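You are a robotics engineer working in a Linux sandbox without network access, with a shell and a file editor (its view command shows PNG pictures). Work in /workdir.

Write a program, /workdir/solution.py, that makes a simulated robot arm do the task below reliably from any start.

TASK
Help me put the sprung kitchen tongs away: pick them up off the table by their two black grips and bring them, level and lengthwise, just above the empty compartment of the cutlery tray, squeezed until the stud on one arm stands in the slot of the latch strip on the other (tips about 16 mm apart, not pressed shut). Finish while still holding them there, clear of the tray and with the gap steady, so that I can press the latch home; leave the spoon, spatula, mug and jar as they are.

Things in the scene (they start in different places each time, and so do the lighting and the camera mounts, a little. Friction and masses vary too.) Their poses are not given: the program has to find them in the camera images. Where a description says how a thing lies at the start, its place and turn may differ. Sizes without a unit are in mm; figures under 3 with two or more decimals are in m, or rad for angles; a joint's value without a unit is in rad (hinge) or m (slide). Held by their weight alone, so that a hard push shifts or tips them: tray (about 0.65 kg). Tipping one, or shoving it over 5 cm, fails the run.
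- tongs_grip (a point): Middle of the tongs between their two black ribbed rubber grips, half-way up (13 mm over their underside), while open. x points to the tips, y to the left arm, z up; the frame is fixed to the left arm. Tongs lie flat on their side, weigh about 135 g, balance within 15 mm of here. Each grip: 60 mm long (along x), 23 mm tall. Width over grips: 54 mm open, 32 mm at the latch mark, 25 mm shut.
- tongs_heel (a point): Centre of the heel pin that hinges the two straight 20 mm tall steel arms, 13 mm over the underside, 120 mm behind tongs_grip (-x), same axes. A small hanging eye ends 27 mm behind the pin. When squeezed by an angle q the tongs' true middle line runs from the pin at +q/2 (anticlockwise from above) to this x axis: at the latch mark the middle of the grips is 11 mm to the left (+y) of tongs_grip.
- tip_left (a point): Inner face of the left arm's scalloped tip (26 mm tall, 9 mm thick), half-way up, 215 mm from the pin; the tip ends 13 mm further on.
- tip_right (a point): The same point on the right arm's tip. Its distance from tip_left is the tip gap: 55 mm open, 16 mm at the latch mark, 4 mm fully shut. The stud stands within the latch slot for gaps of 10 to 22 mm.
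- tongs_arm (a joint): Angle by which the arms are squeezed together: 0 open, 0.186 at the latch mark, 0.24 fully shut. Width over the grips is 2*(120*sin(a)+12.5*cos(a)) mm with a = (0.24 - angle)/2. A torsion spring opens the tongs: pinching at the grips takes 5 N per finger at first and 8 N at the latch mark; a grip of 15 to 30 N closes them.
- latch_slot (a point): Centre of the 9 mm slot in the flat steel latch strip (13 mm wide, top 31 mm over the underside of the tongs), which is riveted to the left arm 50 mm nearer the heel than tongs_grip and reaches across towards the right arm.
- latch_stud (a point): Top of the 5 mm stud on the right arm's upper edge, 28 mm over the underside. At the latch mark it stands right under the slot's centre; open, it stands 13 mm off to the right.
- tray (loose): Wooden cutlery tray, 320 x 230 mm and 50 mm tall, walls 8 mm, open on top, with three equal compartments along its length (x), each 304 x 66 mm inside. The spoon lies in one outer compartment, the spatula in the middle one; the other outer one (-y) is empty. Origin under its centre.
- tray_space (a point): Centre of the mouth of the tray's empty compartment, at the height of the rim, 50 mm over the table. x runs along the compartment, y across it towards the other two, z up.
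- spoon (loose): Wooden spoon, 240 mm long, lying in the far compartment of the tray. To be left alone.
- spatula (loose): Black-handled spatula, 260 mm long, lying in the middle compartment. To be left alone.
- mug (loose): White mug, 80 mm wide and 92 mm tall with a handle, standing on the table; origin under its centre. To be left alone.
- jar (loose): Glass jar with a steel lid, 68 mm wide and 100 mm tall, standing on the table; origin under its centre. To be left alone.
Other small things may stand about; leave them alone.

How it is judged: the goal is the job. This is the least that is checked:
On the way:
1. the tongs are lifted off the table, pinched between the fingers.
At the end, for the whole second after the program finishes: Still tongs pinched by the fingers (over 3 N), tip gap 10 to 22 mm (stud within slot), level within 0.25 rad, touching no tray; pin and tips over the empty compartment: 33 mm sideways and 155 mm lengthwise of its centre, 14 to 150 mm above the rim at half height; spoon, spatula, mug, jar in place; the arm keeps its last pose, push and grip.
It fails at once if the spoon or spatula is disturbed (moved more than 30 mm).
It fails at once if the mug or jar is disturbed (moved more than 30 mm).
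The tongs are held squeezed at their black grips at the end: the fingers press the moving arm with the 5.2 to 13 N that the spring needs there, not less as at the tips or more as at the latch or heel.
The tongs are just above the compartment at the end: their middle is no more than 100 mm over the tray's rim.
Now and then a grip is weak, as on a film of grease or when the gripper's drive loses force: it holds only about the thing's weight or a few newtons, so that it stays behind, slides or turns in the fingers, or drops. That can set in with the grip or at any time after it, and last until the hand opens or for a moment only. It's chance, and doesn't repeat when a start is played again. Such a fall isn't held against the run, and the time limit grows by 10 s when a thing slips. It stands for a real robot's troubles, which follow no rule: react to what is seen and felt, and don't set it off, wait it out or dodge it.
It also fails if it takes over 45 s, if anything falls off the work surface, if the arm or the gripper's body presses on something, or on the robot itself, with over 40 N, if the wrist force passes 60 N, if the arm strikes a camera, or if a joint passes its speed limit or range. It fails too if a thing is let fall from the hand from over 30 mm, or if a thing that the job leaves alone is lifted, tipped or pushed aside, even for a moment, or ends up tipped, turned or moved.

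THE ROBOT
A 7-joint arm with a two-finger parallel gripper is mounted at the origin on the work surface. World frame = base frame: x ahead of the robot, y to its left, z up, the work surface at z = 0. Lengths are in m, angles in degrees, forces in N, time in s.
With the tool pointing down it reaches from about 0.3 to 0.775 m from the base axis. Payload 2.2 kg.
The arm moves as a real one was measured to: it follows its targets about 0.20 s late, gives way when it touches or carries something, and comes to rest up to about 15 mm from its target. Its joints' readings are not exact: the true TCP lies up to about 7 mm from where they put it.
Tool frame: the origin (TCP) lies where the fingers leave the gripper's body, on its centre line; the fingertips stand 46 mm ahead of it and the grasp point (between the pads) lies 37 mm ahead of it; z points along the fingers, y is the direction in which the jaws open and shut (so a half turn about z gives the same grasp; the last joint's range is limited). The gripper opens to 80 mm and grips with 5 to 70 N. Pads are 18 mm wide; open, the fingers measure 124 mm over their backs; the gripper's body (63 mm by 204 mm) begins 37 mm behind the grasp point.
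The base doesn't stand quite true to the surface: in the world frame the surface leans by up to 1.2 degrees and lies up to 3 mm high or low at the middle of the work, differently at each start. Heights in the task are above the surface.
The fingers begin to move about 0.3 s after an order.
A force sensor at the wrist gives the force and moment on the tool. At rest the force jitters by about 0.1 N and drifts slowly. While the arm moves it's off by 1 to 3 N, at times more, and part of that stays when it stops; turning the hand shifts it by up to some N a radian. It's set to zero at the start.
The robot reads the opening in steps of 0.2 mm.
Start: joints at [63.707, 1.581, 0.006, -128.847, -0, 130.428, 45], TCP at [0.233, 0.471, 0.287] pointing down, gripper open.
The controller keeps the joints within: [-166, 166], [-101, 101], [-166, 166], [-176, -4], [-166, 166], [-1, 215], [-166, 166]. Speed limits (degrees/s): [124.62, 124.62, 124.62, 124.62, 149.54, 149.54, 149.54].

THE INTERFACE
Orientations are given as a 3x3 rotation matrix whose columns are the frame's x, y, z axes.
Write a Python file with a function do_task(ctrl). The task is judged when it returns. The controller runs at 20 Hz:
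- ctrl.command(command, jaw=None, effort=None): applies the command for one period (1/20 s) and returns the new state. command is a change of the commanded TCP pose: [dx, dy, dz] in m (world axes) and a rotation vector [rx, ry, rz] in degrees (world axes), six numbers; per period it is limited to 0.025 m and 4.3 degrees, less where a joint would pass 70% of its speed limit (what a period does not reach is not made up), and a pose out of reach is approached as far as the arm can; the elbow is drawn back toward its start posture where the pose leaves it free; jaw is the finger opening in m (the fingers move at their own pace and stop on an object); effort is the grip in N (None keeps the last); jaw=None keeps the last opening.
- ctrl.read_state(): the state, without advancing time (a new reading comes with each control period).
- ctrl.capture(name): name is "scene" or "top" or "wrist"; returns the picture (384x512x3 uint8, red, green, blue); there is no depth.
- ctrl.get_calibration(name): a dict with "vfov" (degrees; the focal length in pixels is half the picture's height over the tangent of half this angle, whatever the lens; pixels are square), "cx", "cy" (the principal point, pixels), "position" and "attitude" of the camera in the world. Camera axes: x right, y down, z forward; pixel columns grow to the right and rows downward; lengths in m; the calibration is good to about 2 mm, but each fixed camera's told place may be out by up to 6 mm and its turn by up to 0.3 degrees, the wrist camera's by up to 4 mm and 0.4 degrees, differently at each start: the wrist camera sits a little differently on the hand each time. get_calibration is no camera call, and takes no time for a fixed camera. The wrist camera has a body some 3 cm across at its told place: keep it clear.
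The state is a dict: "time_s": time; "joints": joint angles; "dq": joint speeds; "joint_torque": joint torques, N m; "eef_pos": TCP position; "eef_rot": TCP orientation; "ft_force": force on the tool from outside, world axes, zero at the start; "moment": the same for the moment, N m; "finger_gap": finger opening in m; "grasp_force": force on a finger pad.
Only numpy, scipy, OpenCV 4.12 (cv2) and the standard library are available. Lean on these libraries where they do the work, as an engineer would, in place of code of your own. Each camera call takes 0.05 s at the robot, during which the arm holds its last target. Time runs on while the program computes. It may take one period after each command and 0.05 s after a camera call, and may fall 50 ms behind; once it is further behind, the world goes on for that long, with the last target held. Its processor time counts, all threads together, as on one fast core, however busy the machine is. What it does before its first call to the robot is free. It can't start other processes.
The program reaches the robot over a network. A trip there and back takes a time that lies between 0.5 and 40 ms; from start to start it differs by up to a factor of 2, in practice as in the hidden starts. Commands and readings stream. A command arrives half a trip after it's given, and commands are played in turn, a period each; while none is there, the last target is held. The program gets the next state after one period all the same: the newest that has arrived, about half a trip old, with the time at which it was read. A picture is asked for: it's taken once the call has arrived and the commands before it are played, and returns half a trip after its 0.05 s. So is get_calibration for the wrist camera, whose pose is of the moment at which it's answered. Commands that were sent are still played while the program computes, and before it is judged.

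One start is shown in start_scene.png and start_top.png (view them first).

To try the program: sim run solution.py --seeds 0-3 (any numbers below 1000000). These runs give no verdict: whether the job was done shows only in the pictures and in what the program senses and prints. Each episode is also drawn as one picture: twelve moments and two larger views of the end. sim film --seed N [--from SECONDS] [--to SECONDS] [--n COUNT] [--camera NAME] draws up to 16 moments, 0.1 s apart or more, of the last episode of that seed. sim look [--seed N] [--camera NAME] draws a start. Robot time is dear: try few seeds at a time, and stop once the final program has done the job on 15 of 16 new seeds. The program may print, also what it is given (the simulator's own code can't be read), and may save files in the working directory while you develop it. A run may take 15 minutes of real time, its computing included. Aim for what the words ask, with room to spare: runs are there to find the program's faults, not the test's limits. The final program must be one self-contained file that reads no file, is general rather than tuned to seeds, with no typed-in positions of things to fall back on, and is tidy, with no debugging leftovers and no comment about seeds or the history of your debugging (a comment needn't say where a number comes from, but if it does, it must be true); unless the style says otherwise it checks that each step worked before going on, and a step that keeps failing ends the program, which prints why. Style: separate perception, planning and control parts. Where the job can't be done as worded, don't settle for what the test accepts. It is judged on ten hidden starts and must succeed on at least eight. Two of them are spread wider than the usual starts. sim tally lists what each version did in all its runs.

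View /workdir/start_scene.png

View /workdir/start_top.png

```bash
cd /workdir; ls -la; sim --help; sim run --help; sim look --help; sim film --help; nproc; python3 -V
```

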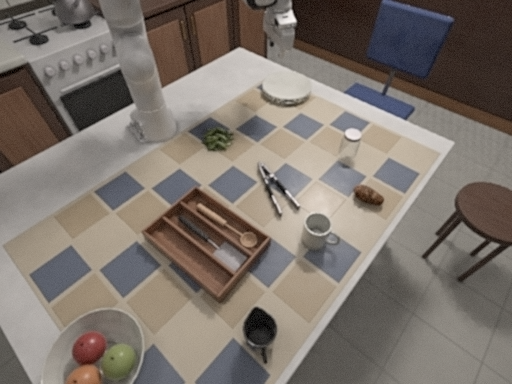

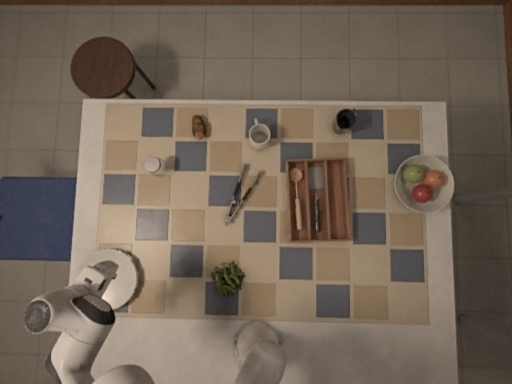

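```text
total 544
drwxr-xr-x  3 agent agent   4096 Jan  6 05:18 .
drwxr-xr-x 23 root  root    4096 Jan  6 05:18 ..
drwxr-xr-x  2 agent agent   4096 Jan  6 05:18 pics
-rw-r--r--  1 agent agent 301870 Jan  1  1970 start_scene.png
-rw-r--r--  1 agent agent 238310 Jan  1  1970 start_top.png
usage: sim [-h] {run,look,film,tally} ...

positional arguments:
  {run,look,film,tally}

options:
  -h, --help            show this help message and exit
usage: sim run [-h] [--seeds SEEDS] [--film] program

positional arguments:
  program

options:
  -h, --help     show this help message and exit
  --seeds SEEDS
  --film
usage: sim look [-h] [--seed SEED] [--camera CAMERA]

options:
  -h, --help       show this help message and exit
  --seed SEED
  --camera CAMERA
usage: sim film [-h] [--seed SEED] [--from START] [--to STOP] [--n N]
                [--camera CAMERA]

options:
  -h, --help       show this help message and exit
  --seed SEED
  --from START
  --to STOP
  --n N
  --camera CAMERA
4
Python 3.13.15
```

```bash
cd /workdir; for s in 0 1 2 3; do sim look --seed $s --camera top; done; sim look --seed 0 --camera wrist; sim look --seed 1; ls -la pics; sim tally; python3 -c "import cv2,scipy,numpy;print(cv2.__version__,scipy.__version__,numpy.__version__)"; python3 -c "import matplotlib"
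```

```text
picture: /workdir/pics/look_1.png
picture: /workdir/pics/look_2.png
picture: /workdir/pics/look_3.png
picture: /workdir/pics/look_4.png
picture: /workdir/pics/look_5.png
picture: /workdir/pics/look_6.png
total 1488
drwxr-xr-x 2 agent agent   4096 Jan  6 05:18 .
drwxr-xr-x 3 agent agent   4096 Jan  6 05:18 ..
-rw-r--r-- 1 agent agent 236041 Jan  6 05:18 look_1.png
-rw-r--r-- 1 agent agent 237270 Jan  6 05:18 look_2.png
-rw-r--r-- 1 agent agent 239112 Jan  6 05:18 look_3.png
-rw-r--r-- 1 agent agent 238307 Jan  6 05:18 look_4.png
-rw-r--r-- 1 agent agent 256713 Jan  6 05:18 look_5.png
-rw-r--r-- 1 agent agent 295199 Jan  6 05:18 look_6.png
no runs yet
4.12.0 1.16.1 2.3.5
Traceback (most recent call last):
  File "<string>", line 1, in <module>
    import matplotlib
ModuleNotFoundError: No module named 'matplotlib'
```

```bash
cd /workdir; for s in 4 5 6 7 8 9 10 11; do sim look --seed $s --camera top; done; python3 -c "
import cv2,numpy as np
ims=[cv2.imread(f'pics/look_{i}.png') for i in [1,2,3,4,7,8,9,10,11,12,13,14]]
cv2.imwrite('m.png',np.vstack([np.hstack(ims[i:i+3]) for i in range(0,12,3)]))"
```

View /workdir/m.png

View /workdir/pics/look_5.png

```text
picture: /workdir/pics/look_7.png
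picture: /workdir/pics/look_8.png
picture: /workdir/pics/look_9.png
picture: /workdir/pics/look_10.png
picture: /workdir/pics/look_11.png
picture: /workdir/pics/look_12.png
picture: /workdir/pics/look_13.png
picture: /workdir/pics/look_14.png
```

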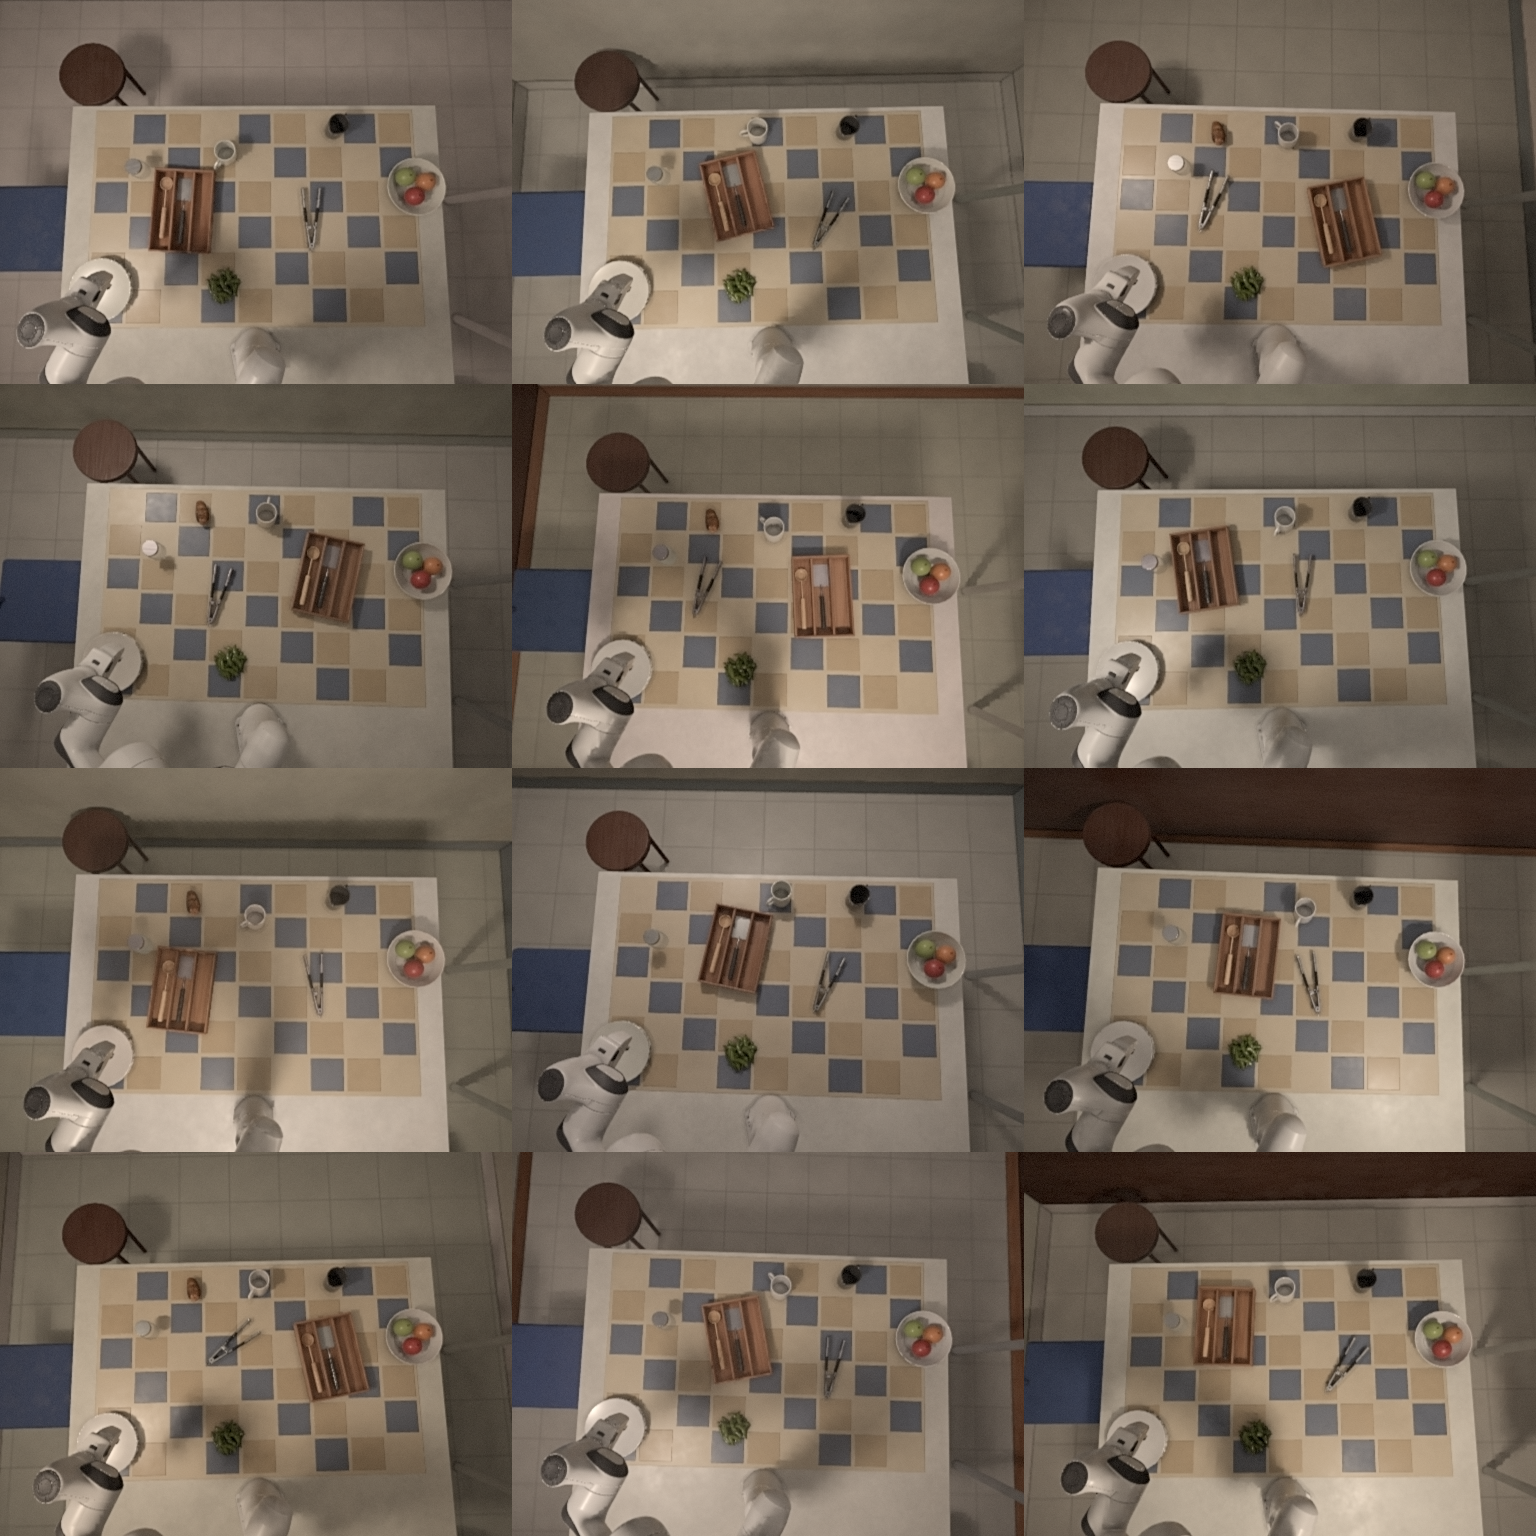

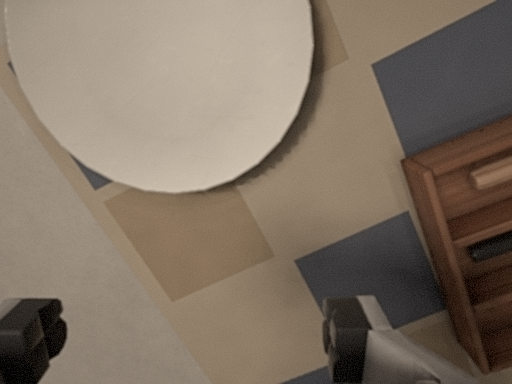

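```bash
cd /workdir; mkdir -p dev data; cat > dev/probe.py <<'E'
import numpy as np, pickle, time, os
def do_task(ctrl):
    s=ctrl.read_state(); print(s)
    d={'state':s}
    for n in ('top','scene','wrist'):
        d[n]=(ctrl.capture(n),ctrl.get_calibration(n)); print(n,d[n][1])
    c=d['wrist'][1]; R=np.array(s['eef_rot'])
    print(R.T@(np.array(c['position'])-s['eef_pos']), R.T@np.array(c['attitude']))
    print(os.getcwd(), ctrl.read_state()['time_s'])
    pickle.dump(d,open('data/probe_%d.pkl'%(time.time()*1000),'wb'))
E
time sim run dev/probe.py --seeds 0-1; ls data pics . dev
```

```text
seed 0: ran (1.47 s)
  peaks (forces smoothed over 0.04 s; joint_speed as a share of its limit): {'wrist_N': 0.03, 'joint_speed': 0.0}
  printed:
    {'time_s': 0.0, 'joints': array([ 6.37070453e+01,  1.57900148e+00,  4.19659796e-03, -1.28833288e+02,
           -5.84255744e-06,  1.30423989e+02,  4.50003503e+01]), 'dq': array([-0.0530456 ,  0.00658324, -0.04705998,  0.03101497,  0.02744433,
            0.08775548,  0.01763625]), 'joint_torque': array([-1.89828293e-01, -2.93614014e+01, -1.02737470e-01,  2.07611626e+01,
            4.68470114e-01,  2.26868482e+00,  2.91214000e-02]), 'eef_pos': array([0.23255192, 0.47076573, 0.28749935]), 'eef_rot': array([[ 4.42901759e-01,  8.96570144e-01,  8.86996551e-05],
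           [ 8.96570125e-01, -4.42901768e-01,  1.83940511e-04],
           [ 2.04200805e-04, -1.94211526e-06, -9.99999979e-01]]), 'ft_force': array([0., 0., 0.]), 'moment': array([-0.00311859, -0.00201722, -0.00469086]), 'grasp_force': 0.0, 'finger_gap': 0.080472}
    top {'vfov': 65.16013660053467, 'cx': 257.67487920545415, 'cy': 194.9879850635395, 'position': array([ 0.45349517, -0.02156726,  1.19785671]), 'attitude': array([[-0.00734355, -0.99435212,  0.10587697],
           [-0.99993186,  0.00826281,  0.00824629],
           [-0.00907456, -0.1058092 , -0.99434504]])}
    scene {'vfov': 64.76807235010266, 'cx': 255.87966038883036, 'cy': 190.97857636784312, 'position': array([ 0.93539856, -0.46825788,  0.84302302]), 'attitude': array([[ 0.7766069 ,  0.50378533, -0.3782619 ],
           [ 0.6299417 , -0.61391206,  0.47569469],
           [ 0.00742847, -0.60771072, -0.79412373]])}
    wrist {'vfov': 57.82433602463767, 'cx': 257.9488369994354, 'cy': 194.2561416867083, 'position': array([0.28171204, 0.52289704, 0.33389347]), 'attitude': array([[ 8.96876764e-01, -4.19677297e-01, -1.39581647e-01],
           [-4.42280482e-01, -8.51193754e-01, -2.82590108e-01],
           [-2.14373372e-04,  3.15182740e-01, -9.49030977e-01]])}
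    [ 0.06852196  0.02098636 -0.04638017] [[ 6.92786142e-04 -9.48966343e-01 -3.15376599e-01]
     [ 9.99999737e-01  7.24471371e-04  1.67641220e-05]
     [ 2.12572730e-04 -3.15376528e-01  9.48966596e-01]]
    /workdir 0.1667
seed 1: ran (1.47 s)
  peaks (forces smoothed over 0.04 s; joint_speed as a share of its limit): {'wrist_N': 0.03, 'joint_speed': 0.0}
  printed:
    {'time_s': 0.0, 'joints': array([ 6.37072019e+01,  1.57987853e+00,  5.61823632e-03, -1.28832901e+02,
            3.56255975e-05,  1.30423917e+02,  4.50000514e+01]), 'dq': array([-0.04542727,  0.02895814,  0.05033434,  0.0244211 ,  0.01609094,
            0.04423437,  0.02682804]), 'joint_torque': array([-4.76619503e-01, -2.89146889e+01, -3.66226188e-01,  2.09989628e+01,
            5.17100476e-01,  2.31737560e+00,  2.84204160e-02]), 'eef_pos': array([0.23253955, 0.47077353, 0.28749413]), 'eef_rot': array([[ 4.42872817e-01,  8.96584442e-01,  8.32409897e-05],
           [ 8.96584425e-01, -4.42872825e-01,  1.75693506e-04],
           [ 1.94389237e-04, -3.17730317e-06, -9.99999981e-01]]), 'ft_force': array([0., 0., 0.]), 'moment': array([ 0.00462899, -0.01059091,  0.00313343]), 'grasp_force': 0.0, 'finger_gap': 0.080472}
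    top {'vfov': 65.16013660053467, 'cx': 257.67487920545415, 'cy': 194.9879850635395, 'position': array([0.45574352, 0.00367532, 1.21823897]), 'attitude': array([[-2.01059437e-02, -9.94873485e-01,  9.91085248e-02],
           [-9.99796599e-01,  2.01640000e-02, -4.15959635e-04],
           [-1.58459708e-03, -9.90967293e-02, -9.95076543e-01]])}
    scene {'vfov': 64.76807235010266, 'cx': 255.87966038883036, 'cy': 190.97857636784312, 'position': array([ 0.95120432, -0.47937814,  0.80139211]), 'attitude': array([[ 0.79015111,  0.46686512, -0.3971123 ],
           [ 0.61286812, -0.60958781,  0.50278759],
           [-0.00734083, -0.64065564, -0.76779324]])}
    wrist {'vfov': 57.82433602463767, 'cx': 257.9488369994354, 'cy': 194.2561416867083, 'position': array([0.28169946, 0.52290604, 0.33389246]), 'attitude': array([[ 8.96889331e-01, -4.19651193e-01, -1.39579384e-01],
           [-4.42254996e-01, -8.51202445e-01, -2.82603814e-01],
           [-2.15285542e-04,  3.15194026e-01, -9.49027228e-01]])}
    [ 0.06852181  0.02098779 -0.04638508] [[ 6.88921119e-04 -9.48965690e-01 -3.15378574e-01]
     [ 9.99999740e-01  7.20699308e-04  1.58603807e-05]
     [ 2.12242163e-04 -3.15378503e-01  9.48965940e-01]]
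    /workdir 0.175
2 run
.:
data
dev
m.png
pics
start_scene.png
start_top.png

data:
probe_1799212780654.pkl
probe_1799212780736.pkl

dev:
probe.py

pics:
look_1.png
look_10.png
look_11.png
look_12.png
look_13.png
look_14.png
look_2.png
look_3.png
look_4.png
look_5.png
look_6.png
look_7.png
look_8.png
look_9.png

real	0m1.987s
user	0m0.019s
sys	0m0.011s
```

```bash
cd /workdir; python3 -c "
import cv2,numpy as np
ims=[cv2.imread(f'pics/look_{i}.png') for i in [1,2,3,12]]
o=[cv2.resize(i[130:280,130:390],None,fx=3.5,fy=3.5,interpolation=cv2.INTER_CUBIC) for i in ims]
cv2.imwrite('m.png',np.vstack([np.hstack(o[:2]),np.hstack(o[2:])]))
i=cv2.resize(cv2.imread('start_scene.png'),None,fx=3,fy=3,interpolation=cv2.INTER_CUBIC)
cv2.imwrite('m2.png',i)"
```

View /workdir/m.png

View /workdir/m2.png

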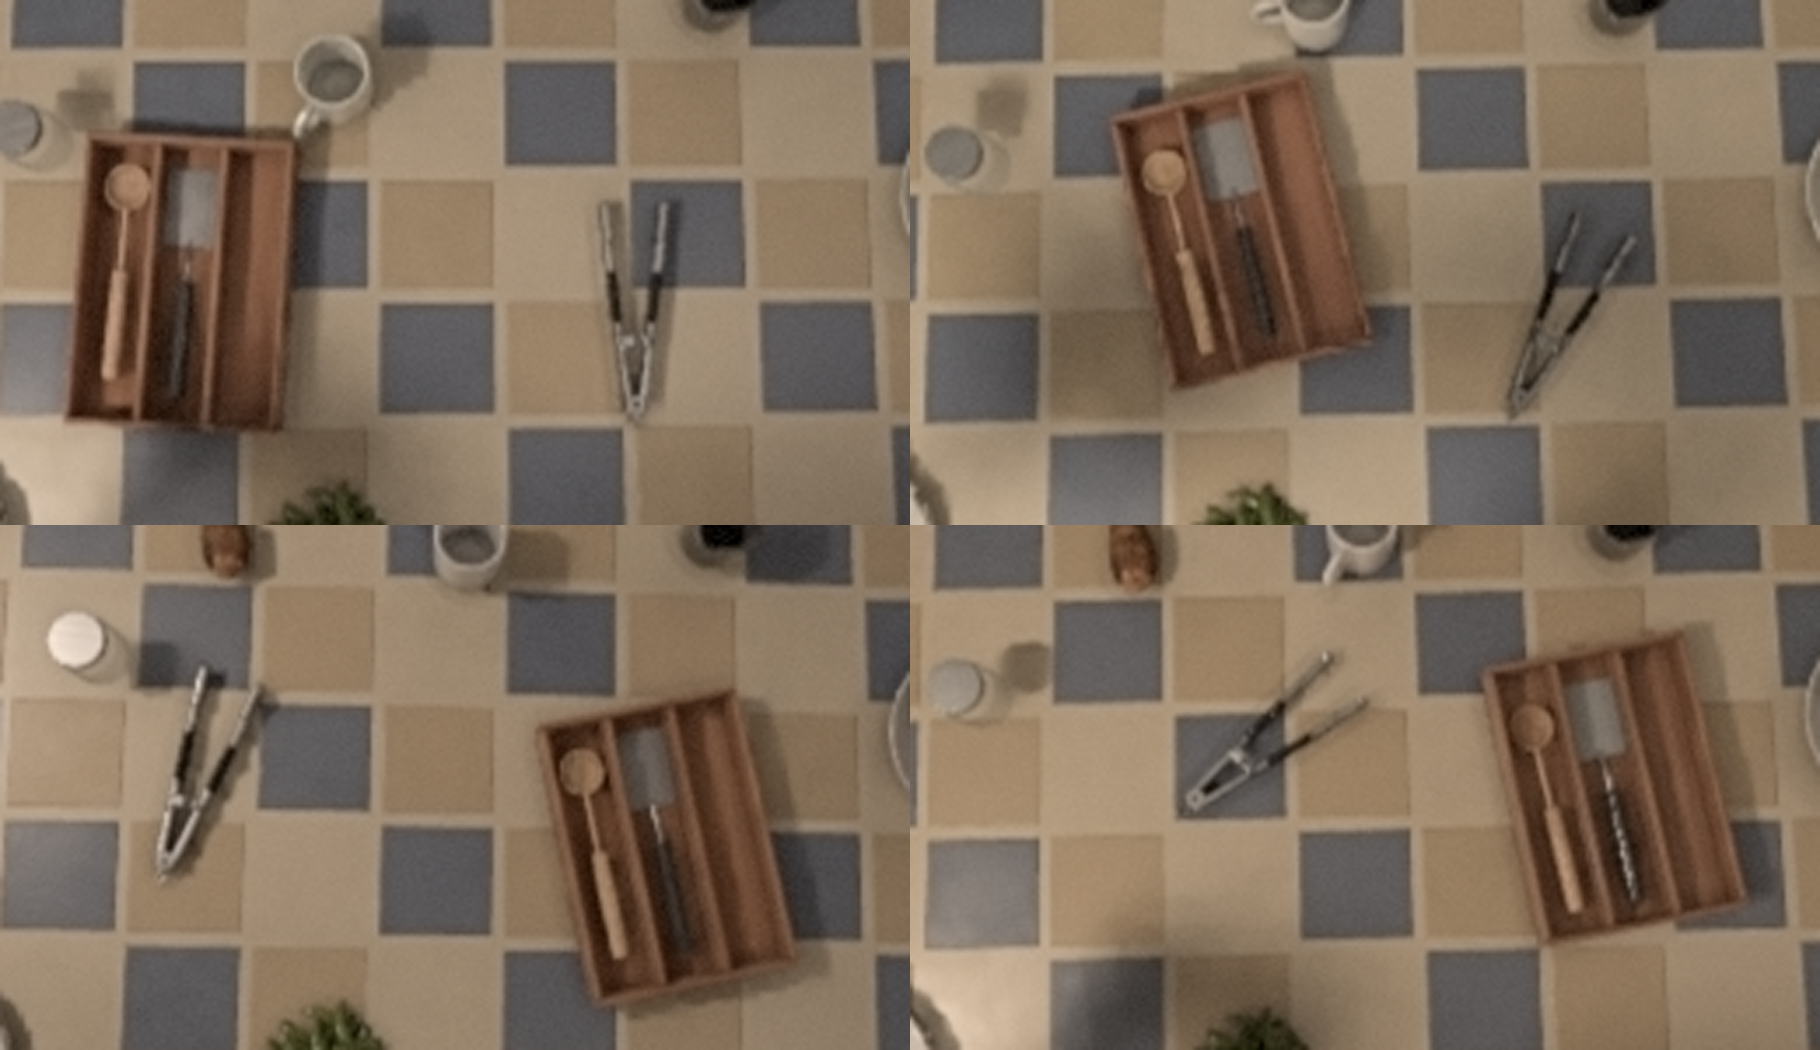

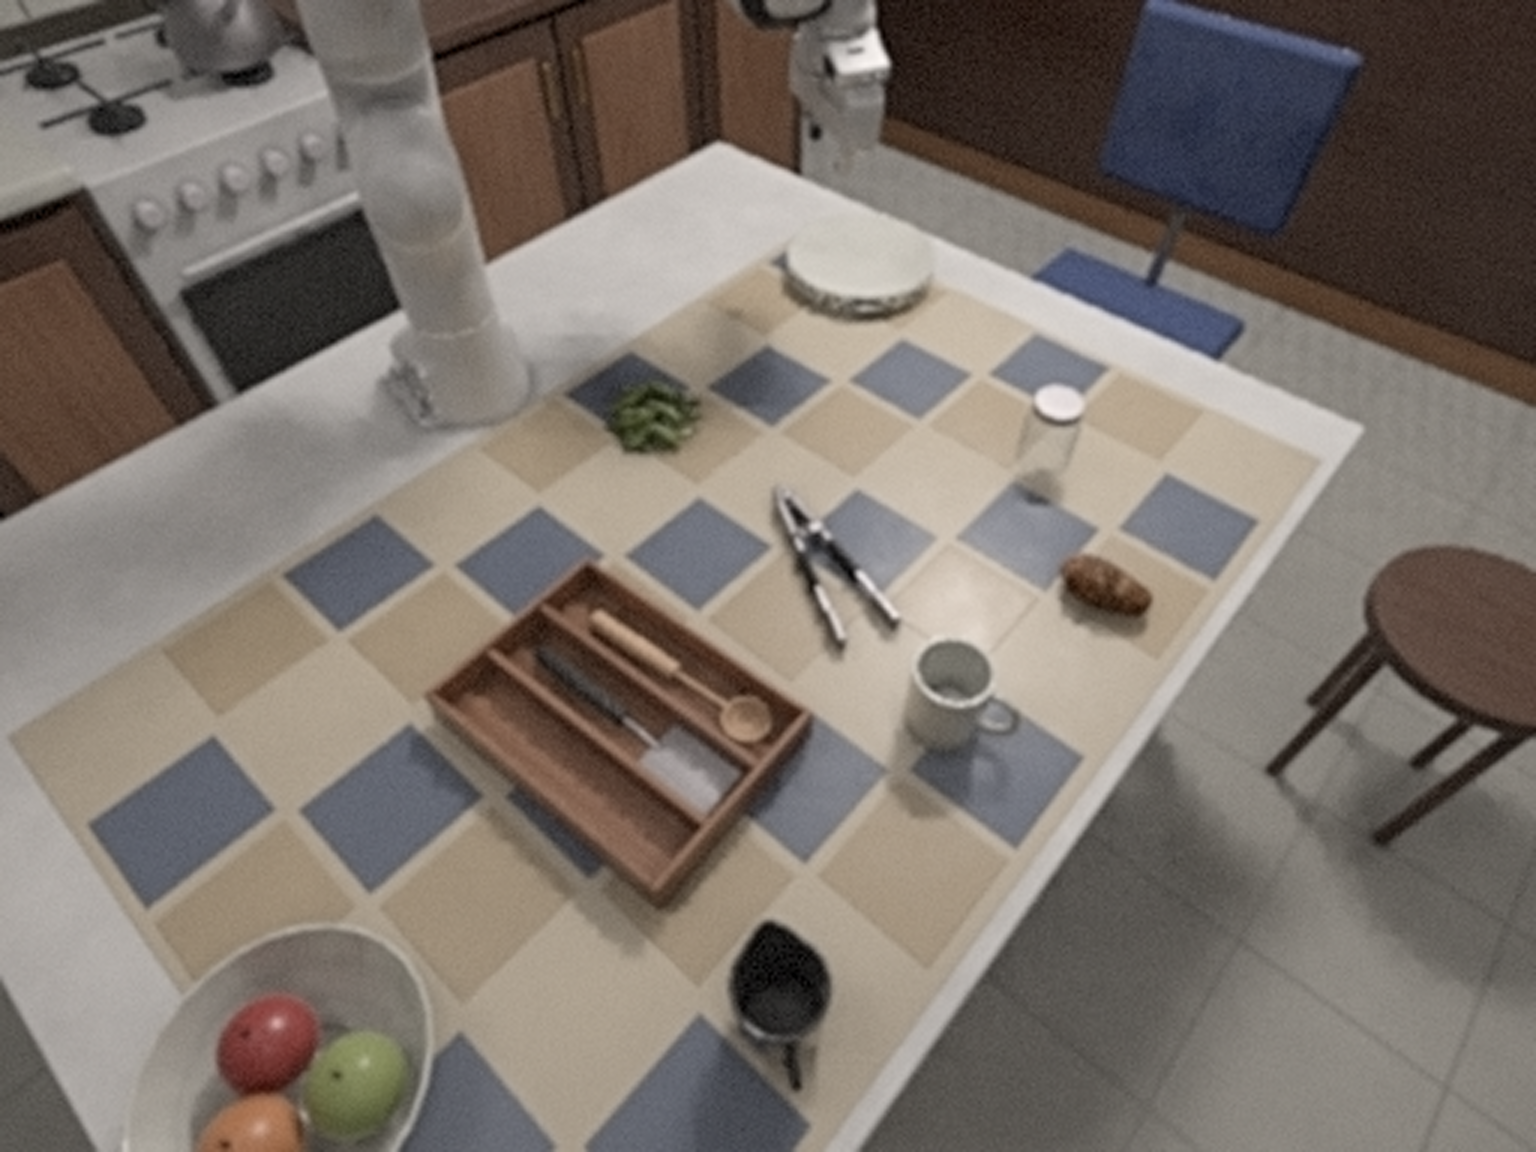

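```bash
cd /workdir; cat > dev/coarse.py <<'E'
import numpy as np, cv2
from scipy.optimize import least_squares, minimize
from scipy.spatial.transform import Rotation

def rot_z(a):
    c,s=np.cos(a),np.sin(a); return np.array([[c,-s,0],[s,c,0],[0,0,1.]])

class View:
    def __init__(self,image,cal):
        self.image=image.astype(np.float32)
        self.f=image.shape[0]/2/np.tan(np.radians(cal['vfov'])/2)
        self.c=np.array([cal['cx'],cal['cy']]); self.p=np.array(cal['position']); self.R=np.array(cal['attitude'])
    def project(self,P):
        q=(P-self.p)@self.R
        return q[...,:2]/np.maximum(q[...,2:],1e-3)*self.f+self.c
    def on_plane(self,uv,z):
        d=np.concatenate([(uv-self.c)/self.f,np.ones(uv.shape[:-1]+(1,))],-1)@self.R.T
        return self.p+d*((z-self.p[2])/d[...,2:])

def sample(img,uv):
    flat=uv.reshape(-1,2).astype(np.float32); n=len(flat); w=1024
    pad=np.zeros((-(-n//w)*w,2),np.float32); pad[:n]=flat
    out=cv2.remap(img,pad.reshape(-1,w,2),None,cv2.INTER_LINEAR,borderMode=cv2.BORDER_REPLICATE)
    return out.reshape((-1,)+img.shape[2:])[:n].reshape(uv.shape[:-1]+img.shape[2:])

def redness(img):
    b=cv2.GaussianBlur(img,(0,0),0.8)+4
    return np.log(b[...,0]/b[...,1])

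def find_tray(v):
    r=redness(v.image)
    h,w=r.shape
    P=v.on_plane(np.dstack(np.meshgrid(np.arange(w),np.arange(h))).astype(float),0.05)
    m=((r>0.27)&(P[...,0]>0.15)&(P[...,0]<0.9)&(abs(P[...,1])<0.65)).astype(np.uint8)
    m=cv2.morphologyEx(m,cv2.MORPH_OPEN,np.ones((2,2),np.uint8))
    cs,_=cv2.findContours(m,cv2.RETR_EXTERNAL,cv2.CHAIN_APPROX_NONE)
    c=max(cs,key=cv2.contourArea)
    (x,y),(a,b),t=cv2.minAreaRect(v.on_plane(c[:,0].astype(float),0.05)[:,:2].astype(np.float32))
    t=np.radians(t)+(np.pi/2 if b>a else 0); t=(t+np.pi/2)%np.pi-np.pi/2
    return np.array([x,y,t]),(max(a,b),min(a,b))

def arm_pts(s,off,side,a=0.12):
    s=np.asarray(s,float)
    return np.stack([s*np.cos(a)-off*np.sin(a)-0.120,side*(s*np.sin(a)+off*np.cos(a))],-1)

def find_tongs(v,z=0.02):
    L=np.log(cv2.GaussianBlur(v.image,(0,0),0.6)+8)
    g=L.mean(2)
    dark=cv2.morphologyEx(g,cv2.MORPH_BLACKHAT,cv2.getStructuringElement(cv2.MORPH_ELLIPSE,(7,7)))
    bg=np.log(cv2.medianBlur(v.image.astype(np.uint8),13).astype(np.float32)+8)
    odd=np.minimum(np.abs(L-bg).mean(2)+2*np.abs((L-bg)[...,0]-(L-bg)[...,2]),0.5)
    vv,uu=np.nonzero((dark>0.4)&(dark>=cv2.dilate(dark,np.ones((2,2))) ))
    P=v.on_plane(np.c_[uu,vv].astype(float),z)
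    P=P[(np.hypot(P[:,0],P[:,1])>0.25)&(np.hypot(P[:,0],P[:,1])<0.85)&(P[:,0]>0.1)]
    sg=np.linspace(.095,.145,6); ss=np.r_[np.linspace(.01,.08,5),np.linspace(.16,.22,5)]
    sm=np.linspace(.12,.22,8); so=np.linspace(0.0,.22,8)
    parts=[arm_pts(sg,.007,1),arm_pts(sg,.007,-1),arm_pts(ss,.007,1),arm_pts(ss,.007,-1),np.c_[sm-.12,0*sm],arm_pts(so,.028,1),arm_pts(so,.028,-1)]
    idx=np.cumsum([len(p) for p in parts])[:-1]; M=np.vstack(parts)
    F=np.dstack([dark,odd])
    def score(poses):
        c,s=np.cos(poses[:,2:]),np.sin(poses[:,2:])
        W=np.stack([poses[:,:1]+c*M[:,0]-s*M[:,1],poses[:,1:2]+s*M[:,0]+c*M[:,1],np.full((len(poses),len(M)),z)],-1)
        S=[p.mean(1) for p in np.split(sample(F,v.project(W)),idx,1)]
        return np.minimum(np.minimum(S[0][:,0],S[1][:,0]),1.0)+2*np.minimum(S[2][:,1],S[3][:,1])-0.5*(S[2][:,0]+S[3][:,0])*0.5-(S[4][:,1]+S[5][:,1]+S[6][:,1])
    yaws=np.radians(np.arange(0,360,6)); o=arm_pts(.12,.007,1)
    poses=np.concatenate([np.c_[P[:,:2]-rot_z(t)[:2,:2]@o,np.full(len(P),t)] for t in yaws])
    sc=score(poses); res=[]
    for k in range(4):
        p=poses[np.argmax(sc)]
        sc[(np.hypot(*(poses[:,:2]-p[:2]).T)<0.03)&(np.cos(poses[:,2]-p[2])>0.8)]=-9
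        for st in (1,.5,.25):
            G=p+np.stack(np.meshgrid(*[np.arange(-2,3)]*3),-1).reshape(-1,3)*[.002,.002,.03]*st
            s=score(G); p=G[np.argmax(s)]
        res.append((s.max(),p))
    return sorted(res,key=lambda r:-r[0]),len(P)
E
cat > dev/t1.py <<'E'
import sys,pickle,glob,time; sys.path.insert(0,'dev')
from coarse import *
cal=pickle.load(open(sorted(glob.glob('data/probe*'))[0],'rb'))['top'][1]
for i in [1,2,3,4,7,8,9,10,11,12,13,14]:
    v=View(cv2.imread(f'pics/look_{i}.png')[...,::-1],cal)
    t=time.process_time(); tr=find_tray(v); r,n=find_tongs(v)
    print(i,np.round(tr[0],3),np.round(tr[1],3),n,[ (round(float(s),2),*np.round(p,2).tolist()) for s,p in r],round(time.process_time()-t,2))
E
python3 dev/t1.py
```

```text
1 [ 0.52   0.293 -0.081] [0.327 0.239] 365 [(0.65, 0.48, -0.21, 6.28), (0.36, 0.49, -0.2, 3.22), (0.31, 0.2, 0.67, 5.58), (0.29, 0.42, 0.29, 2.98)] 0.19
2 [0.574 0.131 0.229] [0.315 0.231] 250 [(1.07, 0.49, -0.23, 5.75), (0.47, 0.49, 0.09, 0.3), (0.46, 0.49, -0.23, 2.62), (0.4, 0.46, -0.21, 2.51)] 0.09
3 [ 0.461 -0.241  0.168] [0.319 0.237] 372 [(1.04, 0.57, 0.28, 5.9), (0.52, 0.22, 0.14, 0.28), (0.41, 0.4, -0.17, 6.21), (0.37, 0.51, 0.3, 5.84)] 0.12
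4 [ 0.572 -0.277 -0.254] [0.317 0.224] 457 [(0.87, 0.52, 0.16, 6.01), (0.43, 0.5, -0.17, 2.95), (0.41, 0.53, -0.19, 3.07), (0.38, 0.54, -0.19, 5.83)] 0.15
7 [ 0.504 -0.202  0.012] [0.313 0.224] 226 [(1.09, 0.56, 0.26, 5.94), (0.71, 0.58, 0.26, 2.81), (0.5, 0.49, -0.21, 0.19), (0.5, 0.54, 0.28, 2.68)] 0.08
8 [0.615 0.303 0.128] [0.311 0.231] 304 [(0.67, 0.57, -0.08, 6.19), (0.39, 0.56, -0.08, 3.11), (0.37, 0.59, -0.08, 3.07), (0.32, 0.49, 0.33, 1.65)] 0.1
9 [ 0.473  0.296 -0.122] [0.312 0.235] 114 [(0.65, 0.5, -0.23, 0.1), (0.45, 0.4, 0.29, 0.04), (0.35, 0.19, 0.65, 5.66), (0.34, 0.46, 0.29, -0.04)] 0.06
10 [ 0.632  0.131 -0.231] [0.31  0.231] 454 [(0.71, 0.51, -0.23, 5.86), (0.58, 0.49, -0.22, 5.94), (0.38, 0.79, 0.21, 1.38), (0.33, 0.61, 0.12, 0.0)] 0.13
11 [ 0.603  0.135 -0.117] [0.313 0.223] 266 [(1.23, 0.51, -0.11, 0.25), (0.81, 0.53, -0.1, 0.1), (0.55, 0.48, -0.11, 0.22), (0.33, 0.5, -0.11, 3.35)] 0.09
12 [ 0.529 -0.287  0.181] [0.313 0.229] 309 [(0.67, 0.6, 0.1, 5.33), (0.5, 0.46, -0.22, 3.49), (0.48, 0.43, -0.23, 3.52), (0.42, 0.47, -0.22, 0.1)] 0.1
13 [0.605 0.126 0.145] [0.313 0.229] 148 [(0.68, 0.5, -0.24, 6.06), (0.45, 0.52, -0.24, 6.18), (0.31, 0.5, -0.24, 2.85), (0.29, 0.23, 0.65, 5.59)] 0.07
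14 [ 0.659  0.224 -0.078] [0.311 0.227] 392 [(0.9, 0.5, -0.24, 5.57), (0.72, 0.53, -0.26, 5.67), (0.41, 0.57, 0.31, 3.14), (0.38, 0.2, 0.61, 5.51)] 0.11
```

```bash
cd /workdir; cat > dev/explore.py <<'E'
import pickle,time
E
cat dev/coarse.py >> dev/explore.py; cat >> dev/explore.py <<'E'

def down(yaw): return rot_z(yaw)@np.diag([1,-1,-1.])
def do_task(ctrl):
    log=[]; shots=[]
    s=ctrl.read_state(); st={'p':np.array(s['eef_pos']),'R':np.array(s['eef_rot']),'s':s}
    def step(dp=np.zeros(3),dr=np.zeros(3),**k):
        s=ctrl.command(np.r_[dp,np.degrees(dr)],**k); st['p']=st['p']+dp; st['R']=Rotation.from_rotvec(dr).as_matrix()@st['R']; st['s']=s
        log.append(dict(s,cmd=st['p'].copy(),cmdR=st['R'].copy())); return s
    def wait(n,**k):
        for _ in range(n): step(**k)
    def move(p,R,T):
        n=int(T*20); dp=p-st['p']; dr=Rotation.from_matrix(R@st['R'].T).as_rotvec()
        u=np.linspace(0,1,n+1); u=np.diff(u**3*(10-15*u+6*u*u))
        for a in u: step(dp*a,dr*a)
    def settle(p,R):
        wait(6)
        for i in range(3):
            s=st['s']; e=p-s['eef_pos']; er=Rotation.from_matrix(R@s['eef_rot'].T).as_rotvec()
            print(' t',round(s['time_s'],2),'err',np.round(e*1e3,1),np.round(np.degrees(er),2))
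            if np.linalg.norm(e)<.0015: break
            for _ in range(3): step(e/3,er/3)
            wait(7)
    def shot(tag,n):
        im=ctrl.capture(n); c=ctrl.get_calibration(n); shots.append((tag,n,im,c,st['s'])); return View(im,c)
    v=shot('start','top'); shot('start','scene')
    tr,_=find_tray(v); r,_=find_tongs(v); x,y,t=r[0][1]; t=(t+np.pi)%(2*np.pi)-np.pi
    print(tr,x,y,t)
    R=down(t); ax=R[:,0]
    p=np.array([x,y,.17])+.025*ax; move(p,R,2.5); settle(p,R); shot('hover','wrist')
    p=np.array([x,y,.10]); move(p,R,1); settle(p,R); shot('low','wrist'); shot('low','scene')
    move(st['p']-[0,0,.025],R@R.T@st['R'],.6); wait(6)
    f0=st['s']['ft_force'][2]
    for i in range(70):
        s=step(np.array([0,0,-.001]))
        if s['ft_force'][2]-f0>5: break
    print('touch',s['time_s'],s['eef_pos'],st['p'])
    zt=s['eef_pos'][2]
    for i in range(30):
        s=step(np.array([0,0,.001]))
        if s['eef_pos'][2]>zt+.001: break
    wait(8); shot('down','wrist')
    wait(30,jaw=.032,effort=25); shot('grip','wrist')
    move(st['p']+[0,0,.12],st['R'],1.5); wait(15); shot('lift','wrist'); shot('lift','scene')
    R=down(tr[2]); p=np.r_[tr[:2],.17]+.074*R[:,1]; move(p,R,2.5); wait(6); shot('over','wrist')
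    p[2]=.13; move(p,R,1); settle(p,R); shot('end','wrist'); shot('end','scene'); shot('end','top')
    pickle.dump((log,shots),open('data/ex_%d.pkl'%(time.time()*1000),'wb'))
E
sim run dev/explore.py --seeds 2; ls data pics
```

```text
seed 2: ran (21.47 s, 0.21 s of it while the program computed)
  peaks (forces smoothed over 0.04 s; joint_speed as a share of its limit): {'wrist_N': 6.17, 'joint_speed': 0.5}
  printed:
    [ 0.47534865 -0.26004609  0.20093434] 0.5612576758571503 0.26988665239524284 -0.34415926535897867
     t 3.12 err [4.3 4.4 1.2] [ 0.39  0.62 -1.05]
     t 3.62 err [ 0.8 -0.9 -1.1] [-0.62 -0.16  0.26]
     t 4.12 err [ 0.1 -0.9  0.9] [-0.54 -0.29  0.32]
     t 5.48 err [0.4 0.8 1.5] [ 0.01 -1.07 -0.39]
     t 5.98 err [-2.1 -0.5  0.3] [ 0.01 -0.01 -0.01]
     t 6.48 err [-0.8 -0.4  1.8] [0.06 0.03 0.02]
    touch 9.6583 [0.55276703 0.265678   0.05202664] [0.55876732 0.26982492 0.04564836]
     t 18.98 err [ 5.  -5.4  1.6] [-0.2  -0.88  0.48]
     t 19.48 err [ 0.1 -0.2 -1.7] [-0.09  0.08  0.4 ]
     t 19.98 err [-0.6 -0.8  0.7] [-0.3   0.17  0.18]
seed 2 drawn, picture: /workdir/pics/film_3_2.png
1 run
data:
ex_1799212894080.pkl
probe_1799212780654.pkl
probe_1799212780736.pkl

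pics:
film_3_2.png
look_1.png
look_10.png
look_11.png
look_12.png
look_13.png
look_14.png
look_2.png
look_3.png
look_4.png
look_5.png
look_6.png
look_7.png
look_8.png
look_9.png
```

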